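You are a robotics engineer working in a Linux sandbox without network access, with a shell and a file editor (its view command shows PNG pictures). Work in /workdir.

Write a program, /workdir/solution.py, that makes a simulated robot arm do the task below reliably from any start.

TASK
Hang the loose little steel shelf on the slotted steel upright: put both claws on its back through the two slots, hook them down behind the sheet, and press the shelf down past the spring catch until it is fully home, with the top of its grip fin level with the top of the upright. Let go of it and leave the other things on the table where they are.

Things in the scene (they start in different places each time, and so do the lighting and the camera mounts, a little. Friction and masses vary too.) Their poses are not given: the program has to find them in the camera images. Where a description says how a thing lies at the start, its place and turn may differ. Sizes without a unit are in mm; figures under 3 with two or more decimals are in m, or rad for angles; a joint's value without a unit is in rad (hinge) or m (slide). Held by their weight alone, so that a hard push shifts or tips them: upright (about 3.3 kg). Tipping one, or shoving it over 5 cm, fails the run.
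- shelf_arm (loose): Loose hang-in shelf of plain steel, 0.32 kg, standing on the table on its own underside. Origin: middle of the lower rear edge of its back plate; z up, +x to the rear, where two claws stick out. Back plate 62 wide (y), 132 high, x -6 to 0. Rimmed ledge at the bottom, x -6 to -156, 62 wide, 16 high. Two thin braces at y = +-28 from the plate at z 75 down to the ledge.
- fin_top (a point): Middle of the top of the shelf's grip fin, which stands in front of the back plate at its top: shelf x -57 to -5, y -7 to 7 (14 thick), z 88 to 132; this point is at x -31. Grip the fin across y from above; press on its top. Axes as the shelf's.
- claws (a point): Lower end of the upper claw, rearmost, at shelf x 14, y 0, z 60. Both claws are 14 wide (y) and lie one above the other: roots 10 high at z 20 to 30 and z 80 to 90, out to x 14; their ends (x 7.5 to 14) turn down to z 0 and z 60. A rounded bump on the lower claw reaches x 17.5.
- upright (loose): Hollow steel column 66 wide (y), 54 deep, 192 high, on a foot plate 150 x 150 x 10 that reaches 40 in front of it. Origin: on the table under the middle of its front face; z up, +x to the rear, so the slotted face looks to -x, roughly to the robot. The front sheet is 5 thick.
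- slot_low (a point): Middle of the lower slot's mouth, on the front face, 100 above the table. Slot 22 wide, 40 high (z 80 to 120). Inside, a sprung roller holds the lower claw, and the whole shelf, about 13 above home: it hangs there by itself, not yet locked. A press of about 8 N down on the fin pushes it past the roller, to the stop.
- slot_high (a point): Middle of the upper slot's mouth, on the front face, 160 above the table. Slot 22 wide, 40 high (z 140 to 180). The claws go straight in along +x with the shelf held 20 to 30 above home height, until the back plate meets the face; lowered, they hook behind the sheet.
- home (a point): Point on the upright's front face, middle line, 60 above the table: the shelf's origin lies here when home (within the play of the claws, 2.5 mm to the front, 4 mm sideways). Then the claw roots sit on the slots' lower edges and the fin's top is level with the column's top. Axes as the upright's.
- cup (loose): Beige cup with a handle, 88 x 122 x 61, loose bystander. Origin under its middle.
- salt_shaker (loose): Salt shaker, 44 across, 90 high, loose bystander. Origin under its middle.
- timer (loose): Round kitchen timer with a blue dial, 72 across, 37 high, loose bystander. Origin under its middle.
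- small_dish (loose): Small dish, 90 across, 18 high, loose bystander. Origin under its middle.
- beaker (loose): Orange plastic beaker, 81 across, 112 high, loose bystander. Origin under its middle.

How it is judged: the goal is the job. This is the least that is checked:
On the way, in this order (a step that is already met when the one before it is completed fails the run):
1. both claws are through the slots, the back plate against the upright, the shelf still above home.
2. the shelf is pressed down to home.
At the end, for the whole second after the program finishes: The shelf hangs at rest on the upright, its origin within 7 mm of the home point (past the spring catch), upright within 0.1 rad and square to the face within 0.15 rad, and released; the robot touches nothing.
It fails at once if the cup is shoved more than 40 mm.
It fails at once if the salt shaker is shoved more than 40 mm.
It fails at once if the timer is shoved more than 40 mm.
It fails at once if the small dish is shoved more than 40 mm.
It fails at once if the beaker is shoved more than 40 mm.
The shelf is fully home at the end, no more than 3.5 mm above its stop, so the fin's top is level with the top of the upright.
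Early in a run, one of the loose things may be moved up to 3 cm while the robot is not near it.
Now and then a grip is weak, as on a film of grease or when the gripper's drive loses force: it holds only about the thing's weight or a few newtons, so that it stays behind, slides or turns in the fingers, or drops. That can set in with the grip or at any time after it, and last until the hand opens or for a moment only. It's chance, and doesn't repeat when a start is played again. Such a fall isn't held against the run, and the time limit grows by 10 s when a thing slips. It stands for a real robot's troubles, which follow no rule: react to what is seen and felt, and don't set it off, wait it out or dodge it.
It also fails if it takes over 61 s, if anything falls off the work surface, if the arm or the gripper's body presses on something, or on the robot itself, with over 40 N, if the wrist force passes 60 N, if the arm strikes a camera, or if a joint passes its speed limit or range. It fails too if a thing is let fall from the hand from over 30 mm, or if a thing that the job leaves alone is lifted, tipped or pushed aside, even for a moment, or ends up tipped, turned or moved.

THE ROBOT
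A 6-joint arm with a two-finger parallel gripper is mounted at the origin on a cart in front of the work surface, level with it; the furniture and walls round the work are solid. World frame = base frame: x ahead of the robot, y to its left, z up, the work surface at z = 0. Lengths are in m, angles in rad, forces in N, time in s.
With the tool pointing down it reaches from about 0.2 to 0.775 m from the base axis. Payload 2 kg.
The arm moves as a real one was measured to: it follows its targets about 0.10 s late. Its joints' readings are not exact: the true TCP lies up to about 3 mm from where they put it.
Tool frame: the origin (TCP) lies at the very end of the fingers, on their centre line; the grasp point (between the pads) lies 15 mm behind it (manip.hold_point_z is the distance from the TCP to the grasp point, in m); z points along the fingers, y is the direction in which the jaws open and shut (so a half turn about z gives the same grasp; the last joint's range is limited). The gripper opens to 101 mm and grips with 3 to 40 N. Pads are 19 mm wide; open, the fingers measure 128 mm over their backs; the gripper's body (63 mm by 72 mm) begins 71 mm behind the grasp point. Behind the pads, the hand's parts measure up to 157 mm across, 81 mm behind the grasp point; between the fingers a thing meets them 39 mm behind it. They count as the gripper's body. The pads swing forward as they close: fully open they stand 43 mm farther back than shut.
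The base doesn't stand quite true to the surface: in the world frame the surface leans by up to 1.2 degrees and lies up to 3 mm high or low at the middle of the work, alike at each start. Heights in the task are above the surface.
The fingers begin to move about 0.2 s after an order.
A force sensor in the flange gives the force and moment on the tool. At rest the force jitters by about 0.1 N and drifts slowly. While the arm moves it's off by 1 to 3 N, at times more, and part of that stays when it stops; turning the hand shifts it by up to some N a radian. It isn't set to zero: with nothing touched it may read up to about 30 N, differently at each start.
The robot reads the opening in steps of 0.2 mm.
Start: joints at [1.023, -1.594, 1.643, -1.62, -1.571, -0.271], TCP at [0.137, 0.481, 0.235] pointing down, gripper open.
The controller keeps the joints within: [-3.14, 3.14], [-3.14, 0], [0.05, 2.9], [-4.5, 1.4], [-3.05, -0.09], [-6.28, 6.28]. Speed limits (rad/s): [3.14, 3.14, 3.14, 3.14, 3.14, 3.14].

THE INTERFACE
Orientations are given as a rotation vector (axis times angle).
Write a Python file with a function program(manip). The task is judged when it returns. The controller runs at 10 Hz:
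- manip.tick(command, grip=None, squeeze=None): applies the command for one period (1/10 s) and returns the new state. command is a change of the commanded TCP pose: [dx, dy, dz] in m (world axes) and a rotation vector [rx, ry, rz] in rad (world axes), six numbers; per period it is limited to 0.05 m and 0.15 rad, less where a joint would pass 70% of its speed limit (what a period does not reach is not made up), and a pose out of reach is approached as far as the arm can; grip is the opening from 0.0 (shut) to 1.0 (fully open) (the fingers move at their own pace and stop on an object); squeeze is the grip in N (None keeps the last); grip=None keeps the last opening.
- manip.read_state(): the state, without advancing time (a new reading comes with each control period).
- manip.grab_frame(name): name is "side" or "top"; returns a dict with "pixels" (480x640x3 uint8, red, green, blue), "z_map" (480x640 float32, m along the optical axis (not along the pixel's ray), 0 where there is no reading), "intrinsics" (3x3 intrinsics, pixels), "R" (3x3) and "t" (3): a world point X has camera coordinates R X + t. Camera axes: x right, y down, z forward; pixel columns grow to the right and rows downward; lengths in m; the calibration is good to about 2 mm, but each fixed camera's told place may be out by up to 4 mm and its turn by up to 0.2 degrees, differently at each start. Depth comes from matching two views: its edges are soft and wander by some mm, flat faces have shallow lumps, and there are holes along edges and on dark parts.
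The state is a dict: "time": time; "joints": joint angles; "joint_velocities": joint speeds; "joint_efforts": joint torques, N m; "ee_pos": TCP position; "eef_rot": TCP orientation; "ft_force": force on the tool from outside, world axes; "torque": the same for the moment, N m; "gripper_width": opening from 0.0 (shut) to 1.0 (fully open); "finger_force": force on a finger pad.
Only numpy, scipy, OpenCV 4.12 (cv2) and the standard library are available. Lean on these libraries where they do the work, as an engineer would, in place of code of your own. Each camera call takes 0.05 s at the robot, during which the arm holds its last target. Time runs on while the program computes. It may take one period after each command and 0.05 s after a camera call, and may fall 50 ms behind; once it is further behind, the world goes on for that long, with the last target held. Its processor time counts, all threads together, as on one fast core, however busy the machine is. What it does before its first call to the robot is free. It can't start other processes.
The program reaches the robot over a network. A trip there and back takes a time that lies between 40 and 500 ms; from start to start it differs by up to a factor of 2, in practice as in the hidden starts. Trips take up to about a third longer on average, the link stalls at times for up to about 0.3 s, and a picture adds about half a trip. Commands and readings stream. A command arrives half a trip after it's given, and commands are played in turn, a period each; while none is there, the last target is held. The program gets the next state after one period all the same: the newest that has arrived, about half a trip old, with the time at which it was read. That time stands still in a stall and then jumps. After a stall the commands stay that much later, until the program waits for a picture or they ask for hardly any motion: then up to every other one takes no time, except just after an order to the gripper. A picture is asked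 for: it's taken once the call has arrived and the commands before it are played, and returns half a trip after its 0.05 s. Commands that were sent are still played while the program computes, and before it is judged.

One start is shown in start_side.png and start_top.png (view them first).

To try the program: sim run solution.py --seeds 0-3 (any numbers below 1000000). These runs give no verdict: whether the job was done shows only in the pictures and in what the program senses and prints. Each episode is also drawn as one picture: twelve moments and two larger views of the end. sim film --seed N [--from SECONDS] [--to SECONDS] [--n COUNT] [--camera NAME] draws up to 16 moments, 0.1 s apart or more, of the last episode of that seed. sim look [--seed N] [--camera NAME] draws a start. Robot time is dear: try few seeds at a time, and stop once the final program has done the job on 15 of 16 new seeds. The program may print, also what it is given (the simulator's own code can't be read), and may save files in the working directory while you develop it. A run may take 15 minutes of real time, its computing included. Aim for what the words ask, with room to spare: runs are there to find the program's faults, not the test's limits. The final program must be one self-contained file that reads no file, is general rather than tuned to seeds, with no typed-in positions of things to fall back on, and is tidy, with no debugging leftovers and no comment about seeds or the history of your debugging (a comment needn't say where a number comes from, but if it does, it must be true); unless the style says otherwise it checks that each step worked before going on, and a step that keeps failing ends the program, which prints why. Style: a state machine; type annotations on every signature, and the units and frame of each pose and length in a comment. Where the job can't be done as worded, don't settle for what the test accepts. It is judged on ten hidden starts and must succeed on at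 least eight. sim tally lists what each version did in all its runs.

View /workdir/start_side.png

View /workdir/start_top.png

```bash
cd /workdir; ls -la; sim --help; sim run --help; sim look --help; sim film --help; nproc; python3 -V; python3 -c "import matplotlib; print(matplotlib.__version__)"
```

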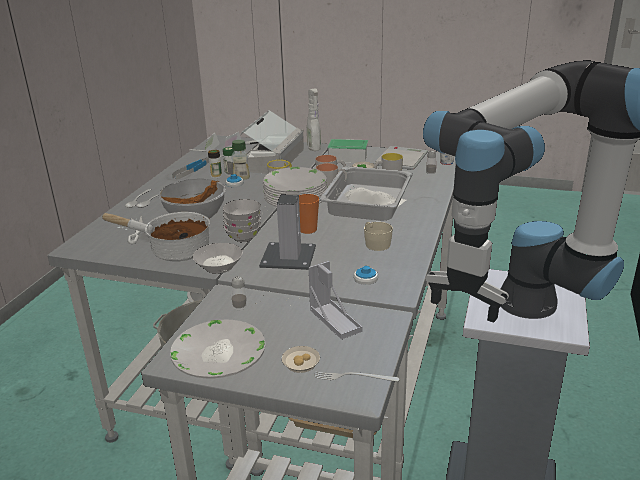

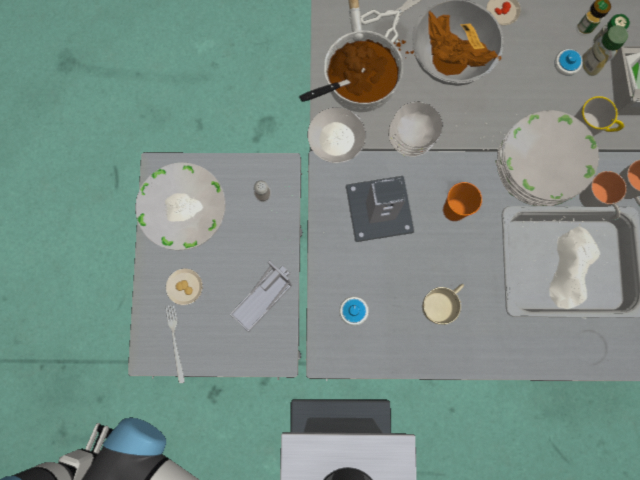

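```text
total 800
drwxr-xr-x  3 agent agent   4096 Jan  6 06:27 .
drwxr-xr-x 23 root  root    4096 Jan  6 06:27 ..
drwxr-xr-x  2 agent agent   4096 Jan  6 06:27 pics
-rw-r--r--  1 agent agent 420224 Jan  1  1970 start_side.png
-rw-r--r--  1 agent agent 382805 Jan  1  1970 start_top.png
usage: sim [-h] {run,look,film,tally} ...

positional arguments:
  {run,look,film,tally}

options:
  -h, --help            show this help message and exit
usage: sim run [-h] [--seeds SEEDS] [--film] program

positional arguments:
  program

options:
  -h, --help     show this help message and exit
  --seeds SEEDS
  --film
usage: sim look [-h] [--seed SEED] [--camera CAMERA]

options:
  -h, --help       show this help message and exit
  --seed SEED
  --camera CAMERA
usage: sim film [-h] [--seed SEED] [--from START] [--to STOP] [--n N]
                [--camera CAMERA]

options:
  -h, --help       show this help message and exit
  --seed SEED
  --from START
  --to STOP
  --n N
  --camera CAMERA
4
Python 3.13.15
Traceback (most recent call last):
  File "<string>", line 1, in <module>
    import matplotlib; print(matplotlib.__version__)
    ^^^^^^^^^^^^^^^^^
ModuleNotFoundError: No module named 'matplotlib'
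```

```bash
cd /workdir; mkdir -p data; cat > cap.py <<'E'
import numpy as np, time, os, pickle
def program(manip):
    s=manip.read_state(); print({k:(np.round(v,4) if not isinstance(v,(int,float)) else v) for k,v in s.items()}); print(manip.hold_point_z, [a for a in dir(manip) if not a.startswith('_')])
    fr=[]
    for i in range(3):
        for n in ("top","side"):
            f=manip.grab_frame(n); fr.append((n,f))
            print(n,manip.read_state()['time'])
    k=len(os.listdir('/workdir/data'))
    pickle.dump((s,fr),open(f'/workdir/data/cap_{k}_{int(time.time()*1000)%100000}.pkl','wb'))
E
sim run cap.py --seeds 0-3; ls data pics; sim tally
```

```bash
cd /workdir; for s in 4 5 6 7 8 9; do sim look --seed $s --camera top; done; ls pics
```

```text
seed 0: ran (2.01 s)
  peaks (forces smoothed over 0.04 s; joint_speed as a share of its limit): {'wrist_N': 0.03, 'joint_speed': 0.0}
  printed:
    {'time': 0.0, 'joints': array([ 1.0227, -1.5939,  1.6434, -1.6203, -1.5708, -0.2713]), 'joint_velocities': array([ 0.0004, -0.0003, -0.0008,  0.    , -0.0009,  0.0001]), 'joint_efforts': array([-2.17100e-01, -2.20117e+01, -2.24697e+01, -2.39980e+00,
           -3.65000e-02,  9.30000e-03]), 'ee_pos': array([0.1366, 0.481 , 0.235 ]), 'eef_rot': array([ 2.5067,  1.8937, -0.    ]), 'ft_force': array([ 2.4664,  4.1473, -6.9089]), 'torque': array([ 0.1067, -0.1414, -0.0462]), 'finger_force': 0.0, 'gripper_width': 1.0000396825396825}
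    0.015 ['IKError', 'grab_frame', 'hold_point_z', 'read_state', 'tick']
    top 0.0917
    side 0.2083
    top 0.3583
    side 0.4667
    top 0.5833
    side 0.6833
seed 1: ran (2.04 s)
  peaks (forces smoothed over 0.04 s; joint_speed as a share of its limit): {'wrist_N': 0.03, 'joint_speed': 0.0}
  printed:
    {'time': 0.0, 'joints': array([ 1.0227, -1.5939,  1.6434, -1.6203, -1.5708, -0.2713]), 'joint_velocities': array([-0.0002,  0.0001, -0.0007,  0.0004,  0.0008,  0.0008]), 'joint_efforts': array([-2.12100e-01, -2.20421e+01, -2.24582e+01, -2.39640e+00,
           -1.10000e-02,  2.16000e-02]), 'ee_pos': array([0.1366, 0.481 , 0.235 ]), 'eef_rot': array([-2.5067, -1.8937, -0.    ]), 'ft_force': array([ 0.4538, -4.3766, -1.793 ]), 'torque': array([-0.0427,  0.0172, -0.044 ]), 'finger_force': 0.0, 'gripper_width': 1.0000396825396825}
    0.015 ['IKError', 'grab_frame', 'hold_point_z', 'read_state', 'tick']
    top 0.1
    side 0.225
    top 0.3417
    side 0.475
    top 0.6
    side 0.7167
seed 2: ran (1.98 s)
  peaks (forces smoothed over 0.04 s; joint_speed as a share of its limit): {'wrist_N': 0.03, 'joint_speed': 0.0}
  printed:
    {'time': 0.0, 'joints': array([ 1.0227, -1.5939,  1.6434, -1.6203, -1.5708, -0.2713]), 'joint_velocities': array([-0.0003, -0.0004,  0.0006,  0.0007,  0.0004, -0.0005]), 'joint_efforts': array([-2.17100e-01, -2.20625e+01, -2.24706e+01, -2.40030e+00,
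           -3.44000e-02, -1.67000e-02]), 'ee_pos': array([0.1366, 0.481 , 0.235 ]), 'eef_rot': array([ 2.5067,  1.8937, -0.    ]), 'ft_force': array([-0.1897, -1.3201, -6.0416]), 'torque': array([ 0.045 ,  0.0851, -0.0193]), 'finger_force': 0.0, 'gripper_width': 1.0000396825396825}
    0.015 ['IKError', 'grab_frame', 'hold_point_z', 'read_state', 'tick']
    top 0.0917
    side 0.2083
    top 0.325
    side 0.4417
    top 0.55
    side 0.6667
seed 3: ran (1.98 s)
  peaks (forces smoothed over 0.04 s; joint_speed as a share of its limit): {'wrist_N': 0.03, 'joint_speed': 0.0}
  printed:
    {'time': 0.0, 'joints': array([ 1.0227, -1.5939,  1.6434, -1.6203, -1.5708, -0.2713]), 'joint_velocities': array([-0.0004,  0.0004,  0.0001,  0.0009, -0.0003, -0.0003]), 'joint_efforts': array([-2.36400e-01, -2.20968e+01, -2.24758e+01, -2.37430e+00,
           -2.35000e-02, -3.30000e-03]), 'ee_pos': array([0.1366, 0.481 , 0.235 ]), 'eef_rot': array([-2.5067, -1.8937, -0.    ]), 'ft_force': array([2.0861, 0.2752, 0.7488]), 'torque': array([ 0.005, -0.029, -0.011]), 'finger_force': 0.0, 'gripper_width': 1.0000396825396825}
    0.015 ['IKError', 'grab_frame', 'hold_point_z', 'read_state', 'tick']
    top 0.1
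    side 0.2083
    top 0.325
    side 0.4417
    top 0.5417
    side 0.6667
4 run
data:
cap_0_98678.pkl
cap_1_98704.pkl
cap_2_98891.pkl
cap_3_99789.pkl

pics:
version 1, cap.py: 4 runs, on seeds 0-3; peak wrist force 0 N, highest fall 0 mm, largest shift of a thing to be left alone 0 mm
The program as it stands hasn't run.
```

```text
picture: /workdir/pics/look_1.png
picture: /workdir/pics/look_2.png
picture: /workdir/pics/look_3.png
picture: /workdir/pics/look_4.png
picture: /workdir/pics/look_5.png
picture: /workdir/pics/look_6.png
look_1.png
look_2.png
look_3.png
look_4.png
look_5.png
look_6.png
```

```bash
cd /workdir; python3 -c "
import cv2,numpy as np,pickle,glob
ims=[cv2.imread(f'pics/look_{i}.png') for i in range(1,7)]
print(ims[0].shape)
cv2.imwrite('m.png',np.vstack([np.hstack(ims[:3]),np.hstack(ims[3:])]))
rows=[]
for f in sorted(glob.glob('data/cap*')):
    s,fr=pickle.load(open(f,'rb'))
    row=[]
    for n,d in fr[:2]:
        print(n,d['intrinsics'].round(1).tolist(),(-d['R'].T@d['t']).round(3),d['R'].round(3).tolist())
        row.append(d['pixels'][...,::-1])
    z=fr[0][1]['z_map'];z2=fr[2][1]['z_map']; m=(z>0)&(z2>0);print(np.median(abs(z-z2)[m]), np.abs(fr[0][1]['pixels'].astype(int)-fr[2][1]['pixels']).mean())
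    rows.append(np.vstack(row))
cv2.imwrite('m2.png',np.hstack(rows))
"
```

View /workdir/m.png

View /workdir/m2.png

```text
(480, 640, 3)
top [[571.4, 0.0, 317.8], [0.0, 571.4, 255.6], [0.0, 0.0, 1.0]] [0.364 0.038 1.431] [[-0.013, -1.0, -0.023], [-0.989, 0.016, -0.144], [0.144, 0.021, -0.989]]
side [[657.3, 0.0, 321.5], [0.0, 657.3, 245.5], [0.0, 0.0, 1.0]] [0.051 1.552 1.008] [[-0.939, -0.344, 0.029], [-0.194, 0.458, -0.868], [0.285, -0.82, -0.496]]
0.004911065 0.9261100260416667
top [[571.4, 0.0, 317.8], [0.0, 571.4, 255.6], [0.0, 0.0, 1.0]] [0.362 0.057 1.412] [[0.004, -1.0, -0.015], [-0.987, -0.001, -0.161], [0.161, 0.016, -0.987]]
side [[657.3, 0.0, 321.5], [0.0, 657.3, 245.5], [0.0, 0.0, 1.0]] [0.051 1.557 0.994] [[-0.95, -0.312, -0.01], [-0.143, 0.463, -0.875], [0.277, -0.83, -0.484]]
0.004879713 0.9165494791666666
top [[571.4, 0.0, 317.8], [0.0, 571.4, 255.6], [0.0, 0.0, 1.0]] [0.364 0.046 1.409] [[-0.019, -1.0, -0.012], [-0.99, 0.021, -0.137], [0.137, 0.01, -0.991]]
side [[657.3, 0.0, 321.5], [0.0, 657.3, 245.5], [0.0, 0.0, 1.0]] [0.069 1.562 1.017] [[-0.954, -0.301, -0.003], [-0.147, 0.474, -0.868], [0.263, -0.827, -0.496]]
0.0048367977 0.9303851996527778
top [[571.4, 0.0, 317.8], [0.0, 571.4, 255.6], [0.0, 0.0, 1.0]] [0.349 0.039 1.436] [[-0.029, -0.999, -0.025], [-0.987, 0.032, -0.155], [0.156, 0.02, -0.988]]
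side [[657.3, 0.0, 321.5], [0.0, 657.3, 245.5], [0.0, 0.0, 1.0]] [0.073 1.556 1.012] [[-0.949, -0.314, -0.018], [-0.141, 0.474, -0.869], [0.281, -0.823, -0.494]]
0.0049021244 0.9170062934027777
```

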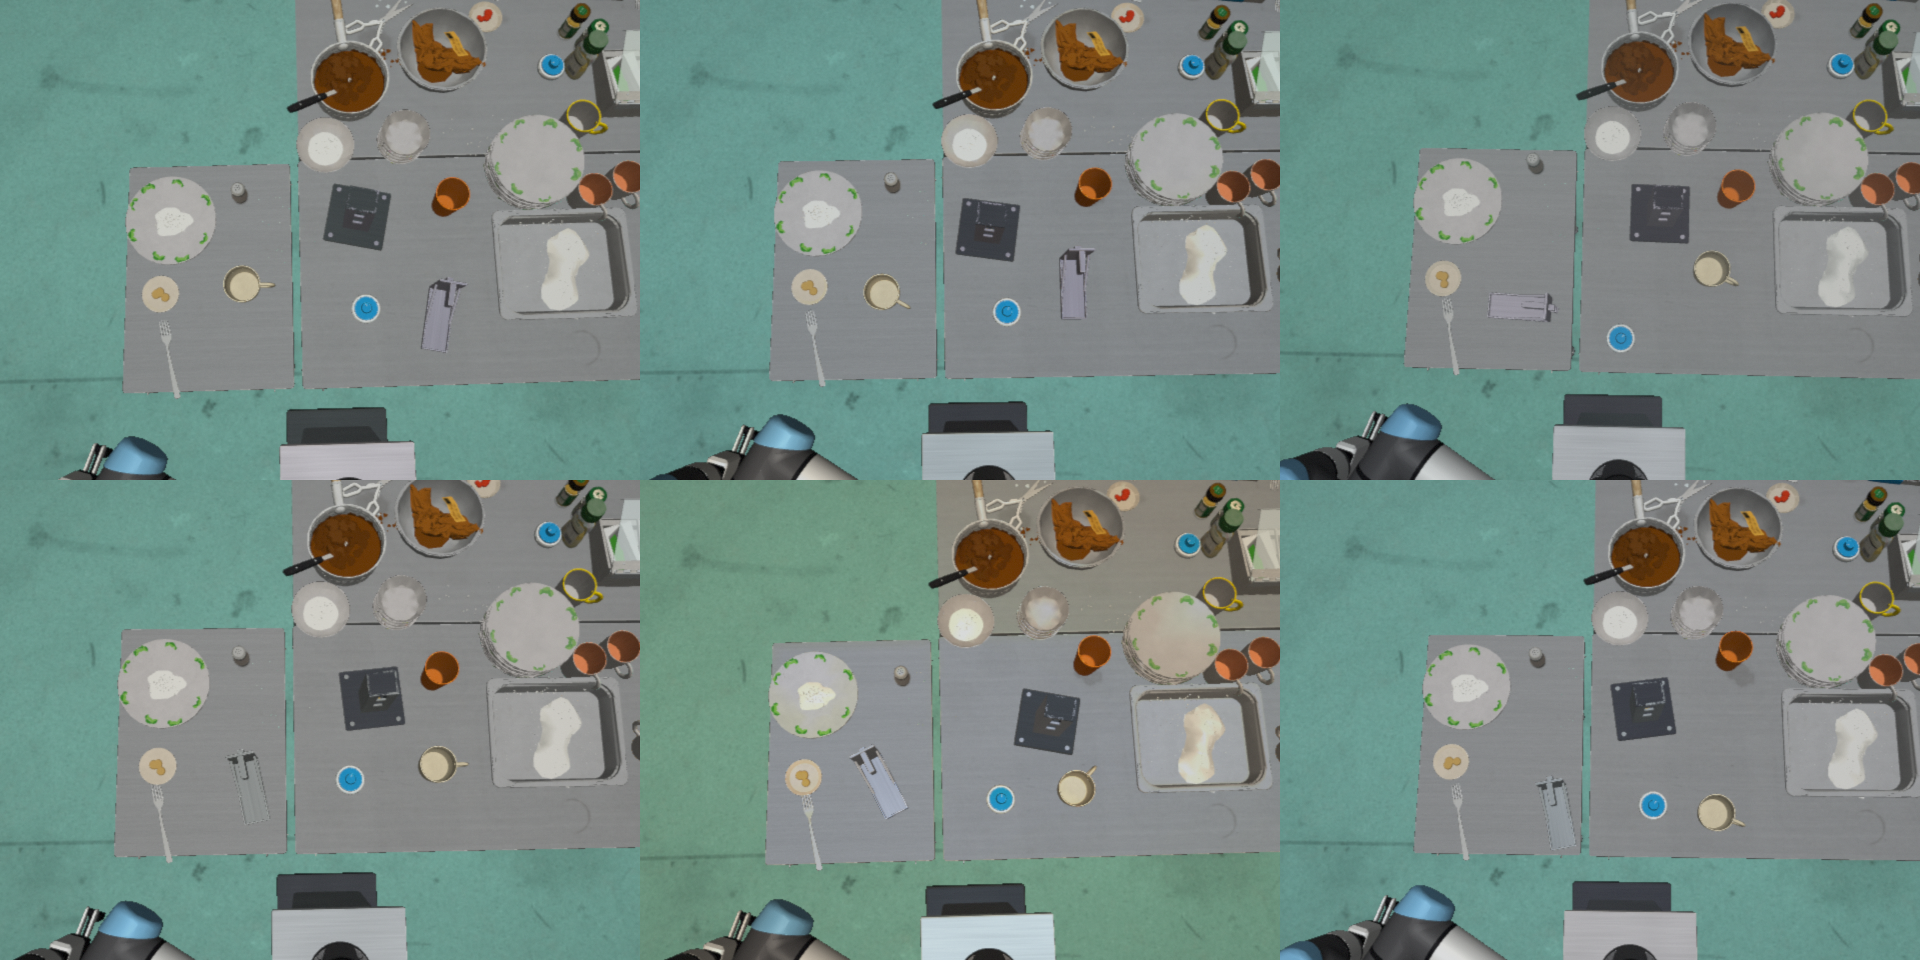

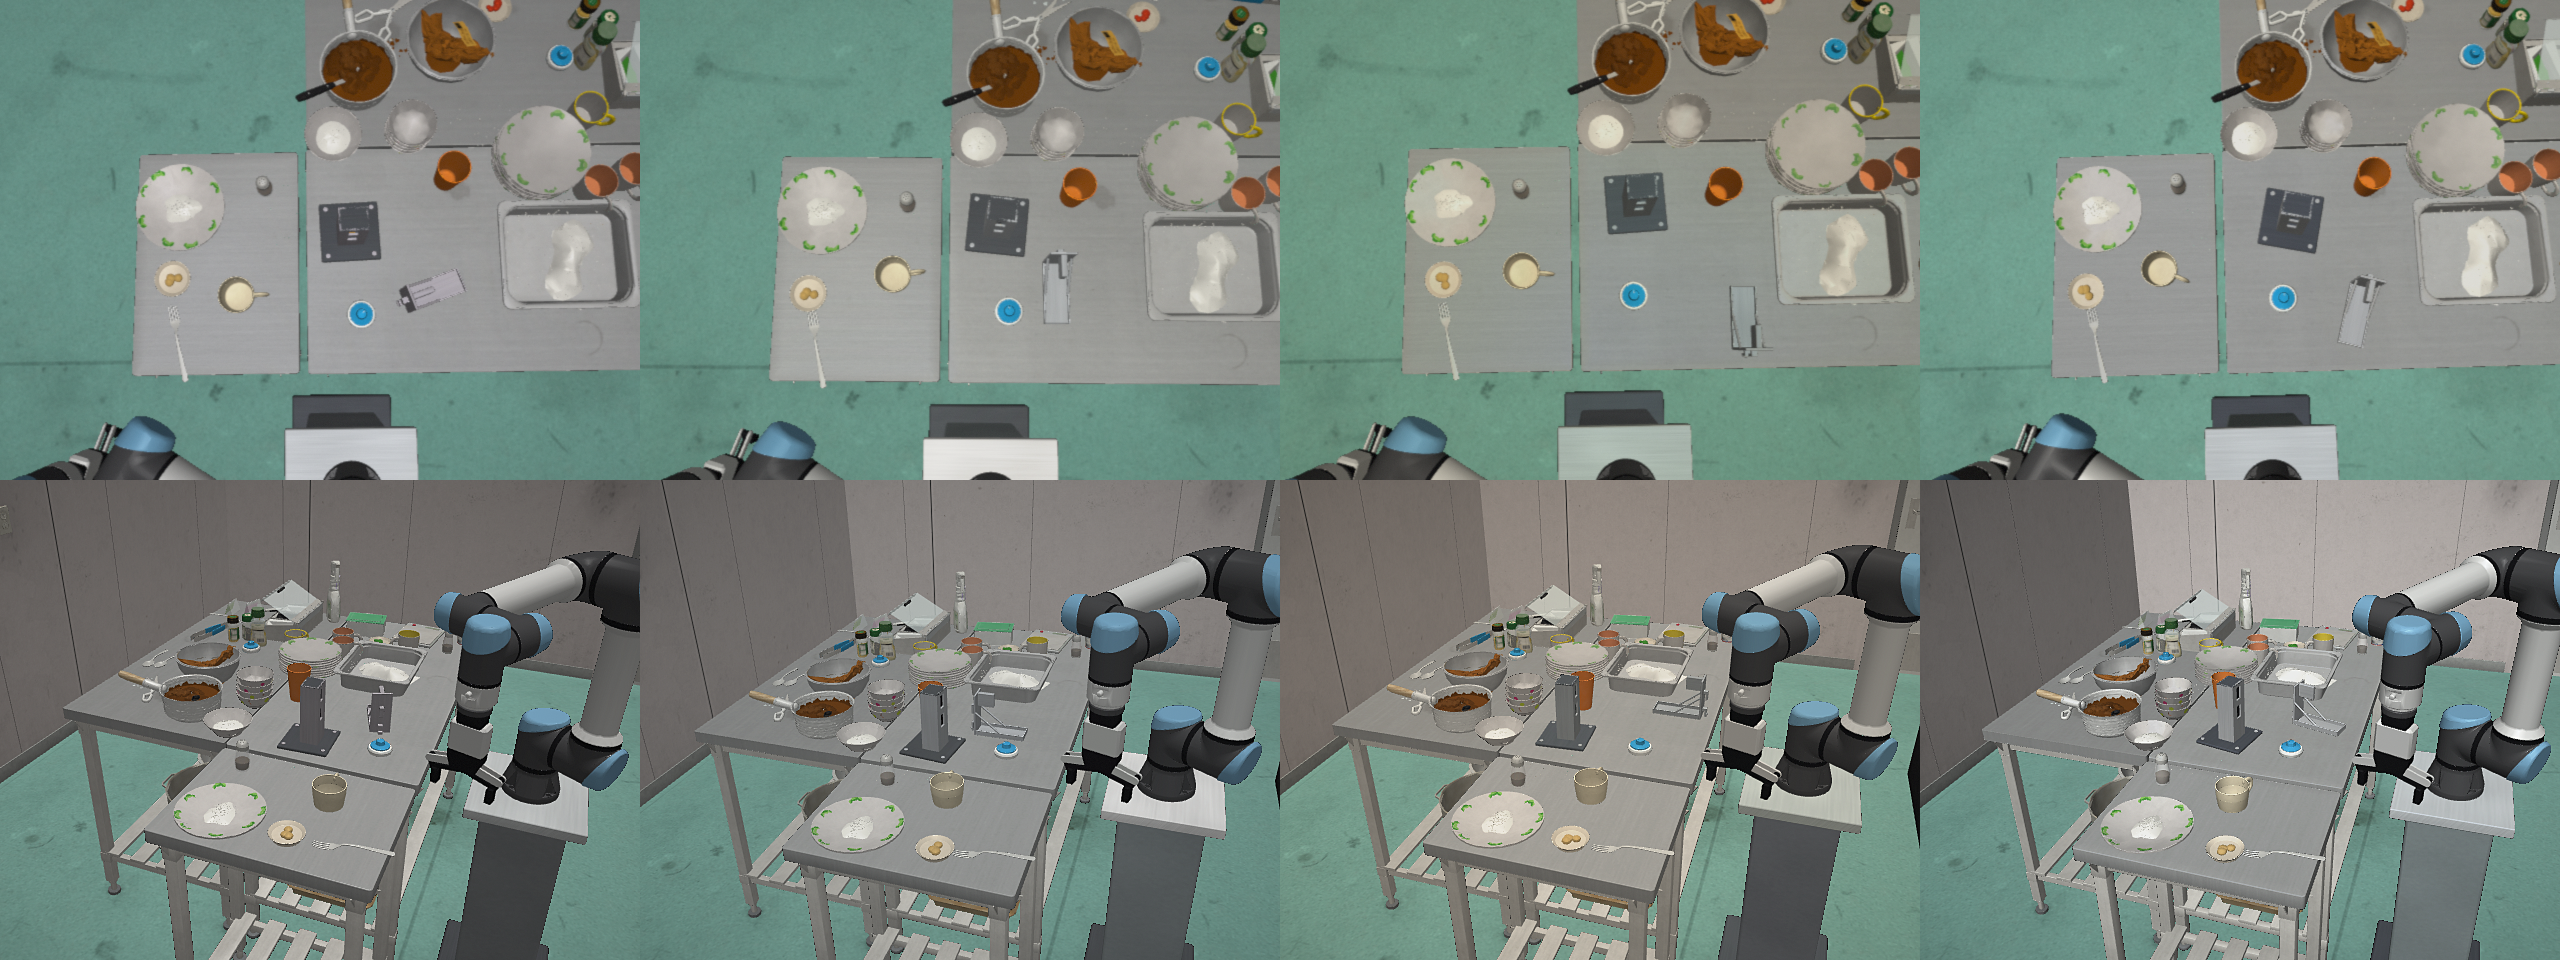

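```bash
cd /workdir; cat > v.py <<'E'
import cv2,numpy as np,pickle,glob
def cloud(d,z=None):
    z=d['z_map'] if z is None else z
    K=d['intrinsics'];v,u=np.mgrid[:480,:640]
    P=np.stack([(u-K[0,2])/K[0,0]*z,(v-K[1,2])/K[1,1]*z,z],-1)
    return (P-d['t'])@d['R']
if __name__=='__main__':
  for k,f in enumerate(sorted(glob.glob('data/cap*'))[:4]):
    s,fr=pickle.load(open(f,'rb'))
    rows=[]
    for n,(x0,x1,y0,y1) in (('top',(300,500,170,370)),('side',(230,430,160,360))):
        ds=[d for m,d in fr if m==n]
        d=ds[0]
        Z=np.array([e['z_map'] for e in ds]);zm=Z.sum(0)/np.maximum((Z>0).sum(0),1)
        row=[d['pixels'][...,::-1]]
        for z in (Z[0],zm):
            h=cloud(d,z)[...,2]
            c=cv2.applyColorMap(np.clip((h+.02)/.22*255,0,255).astype(np.uint8),cv2.COLORMAP_TURBO);c[z==0]=0
            row.append(c)
        rows.append(np.hstack([cv2.resize(r[y0:y1,x0:x1],None,fx=3.3,fy=3.3,interpolation=cv2.INTER_CUBIC if i==0 else cv2.INTER_NEAREST) for i,r in enumerate(row)]))
    cv2.imwrite(f'c{k}.png',np.vstack(rows))
E
python3 v.py
```

View /workdir/c0.png

View /workdir/c3.png

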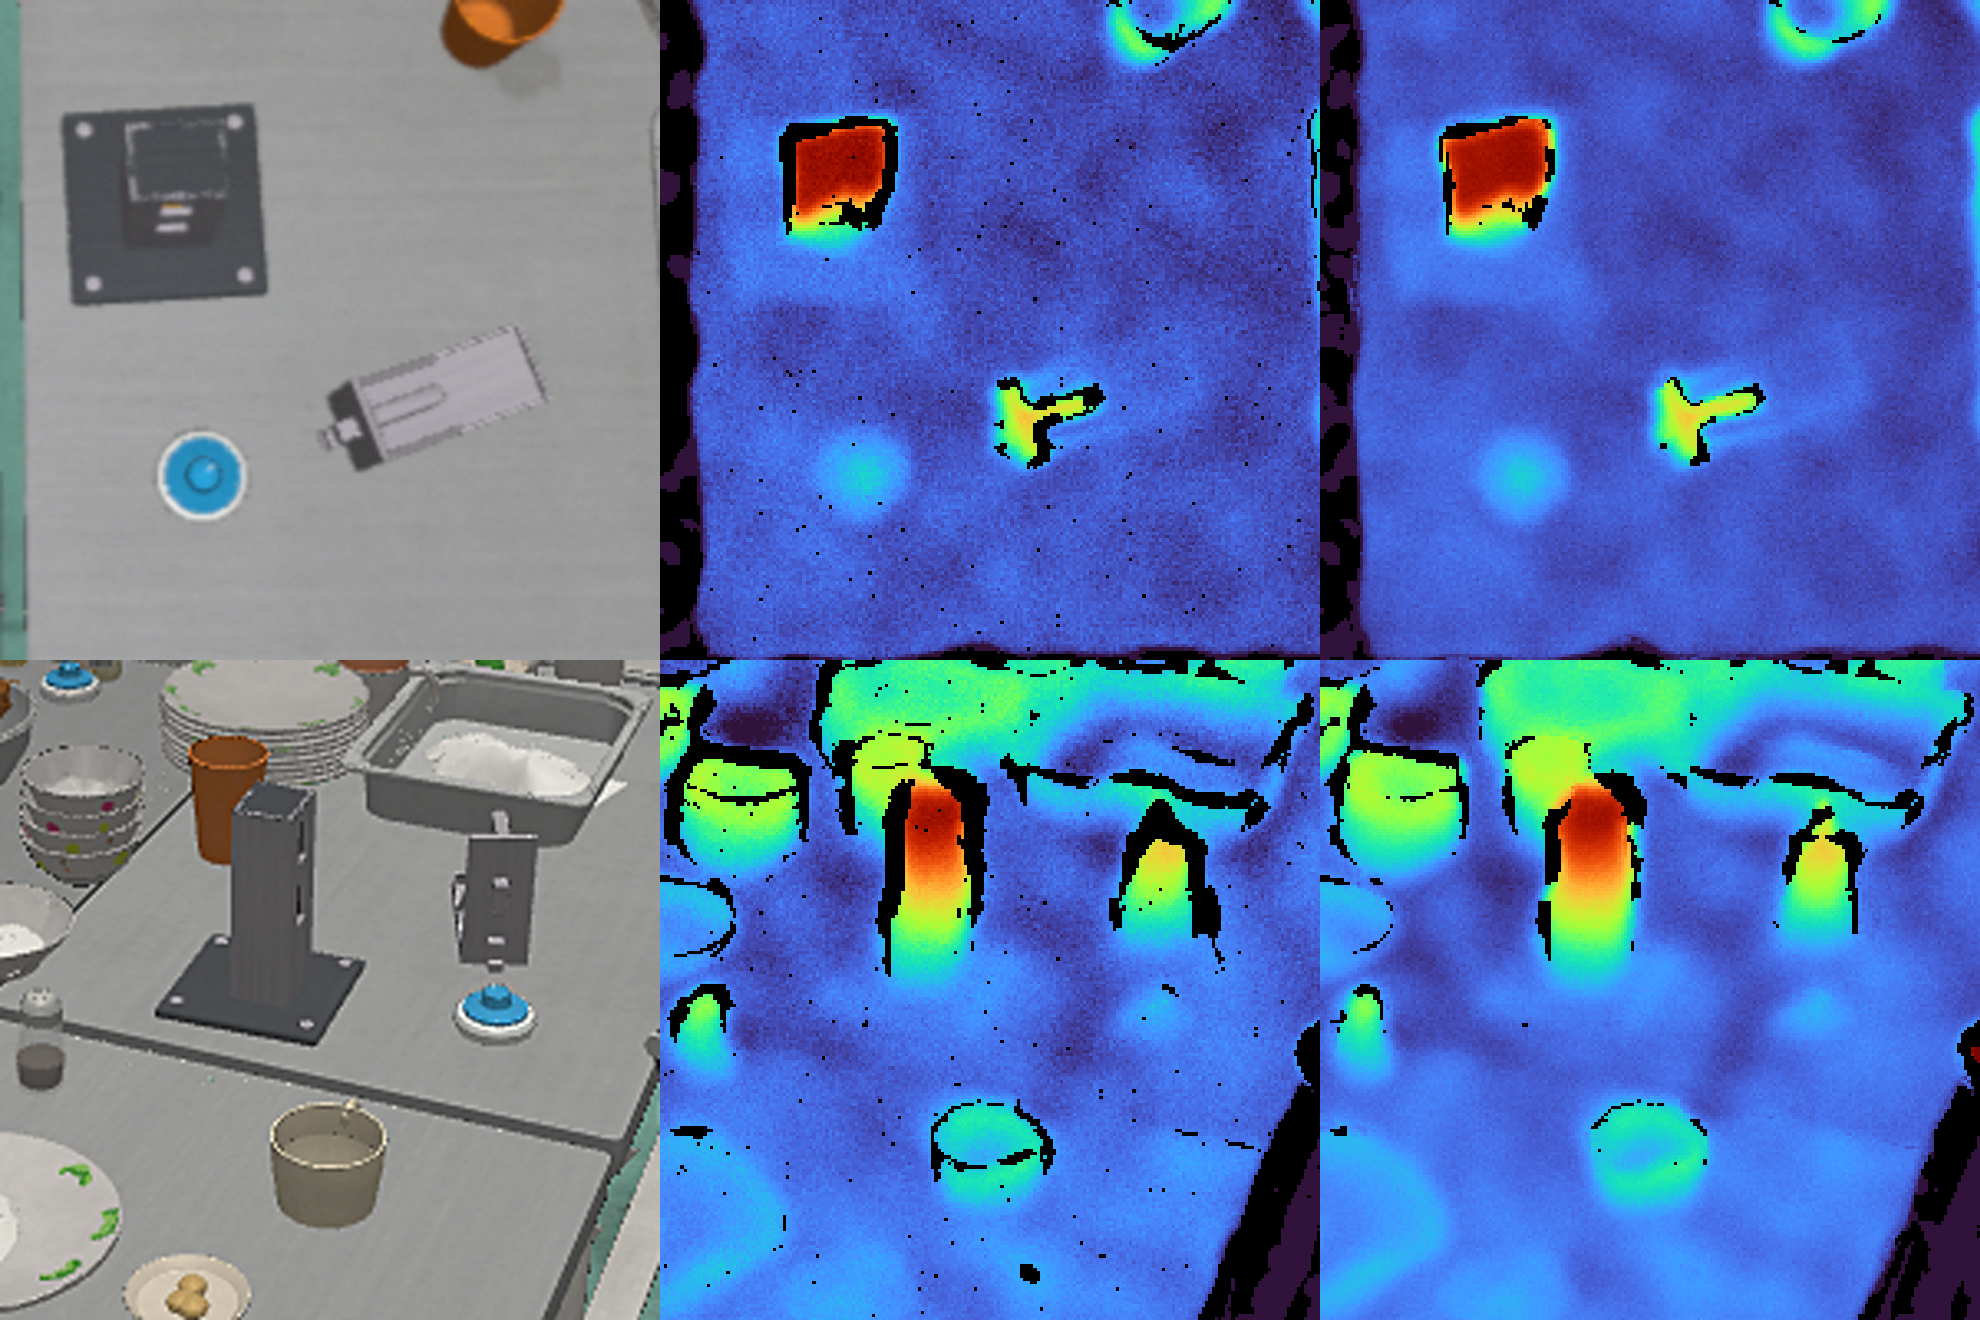

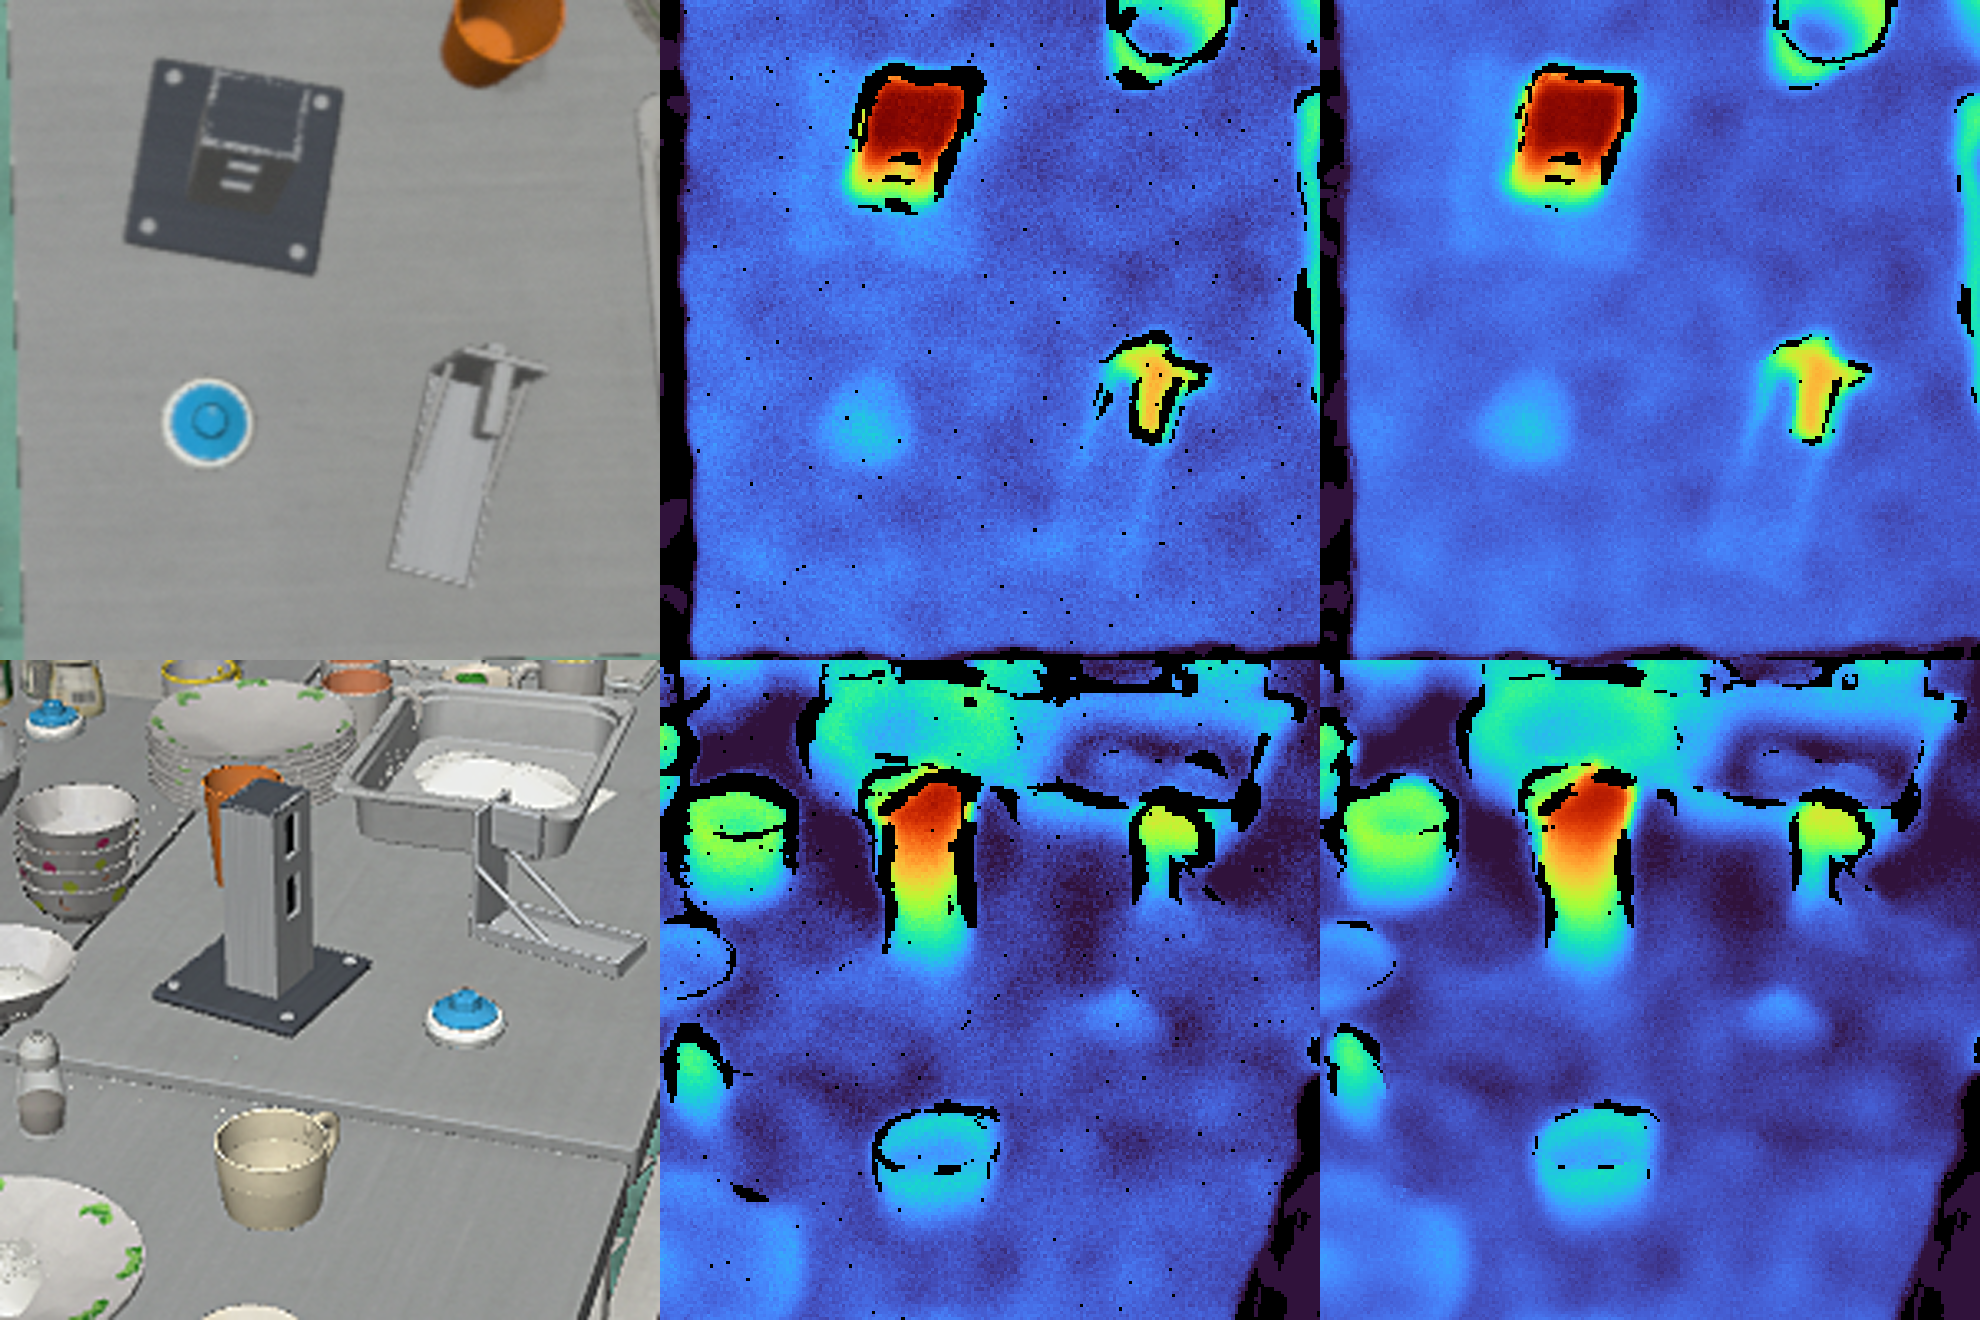

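```bash
cd /workdir; cat > z.py <<'E'
import cv2,numpy as np,pickle,glob
from v import cloud
C={0:((432,292),(380,230)),1:((418,287),(358,235)),2:((468,320),(402,218)),3:((440,310),(398,228))}
rows=[[],[]]
for k,f in enumerate(sorted(glob.glob('data/cap*'))[:4]):
    s,fr=pickle.load(open(f,'rb'))
    for j in (0,1):
        u,v=C[k][j];im=fr[j][1]['pixels'][v-42:v+42,u-42:u+42,::-1]
        rows[j].append(cv2.resize(im,None,fx=6,fy=6,interpolation=cv2.INTER_NEAREST))
    for n,d in fr:
        P=cloud(d).reshape(-1,3);m=(d['z_map'].ravel()>0)&(abs(P[:,2])<.03)&(P[:,0]>.25)&(np.hypot(P[:,0],P[:,1])<.85);P=P[m]
        A=np.c_[P[:,0]-.5,P[:,1],np.ones(len(P))];w=np.ones(len(P),bool)
        for t in (.02,.012,.008,.008,.008):
            c=np.linalg.lstsq(A[w],P[w,2],rcond=None)[0];w=abs(A@c-P[:,2])<t
        print(k,n,(c*1000).round(1),w.sum())
cv2.imwrite('m.png',np.vstack([np.hstack(r) for r in rows]))
E
python3 z.py
```

View /workdir/m.png

```text
0 top [-6.7 16.8  3.4] 65477
0 side [-7.6 12.7  8.3] 23585
0 top [-6.3 17.3  3.6] 65960
0 side [-6.7 10.5  8.5] 24181
0 top [-10.   17.2   3.3] 65211
0 side [-3.4 13.5  8.5] 24372
1 top [-6.6 20.5 -3.8] 66711
1 side [ 0.9 20.4 -9.5] 23708
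1 top [-7.  20.9 -3.8] 67048
1 side [  0.4  24.3 -10. ] 25539
1 top [-7.8 20.2 -4. ] 67258
1 side [ -2.8  21.8 -10.3] 25588
2 top [-9.2 21.5 -5.5] 67734
2 side [ 1.9 16.9  1.1] 26044
2 top [-10.4  21.   -5.4] 67352
2 side [-2.9 14.1  1.1] 25653
2 top [-8.2 21.4 -5.2] 67538
2 side [ 0.3 16.8  0.1] 25457
3 top [-7.3 19.3  9.3] 64655
3 side [ 1.1 20.1 -3.5] 26635
3 top [-6.1 20.3  9.3] 64734
3 side [ 0.3 19.1 -5.2] 26828
3 top [-5.3 20.1  9. ] 64366
3 side [ 0.8 22.  -5. ] 27052
```

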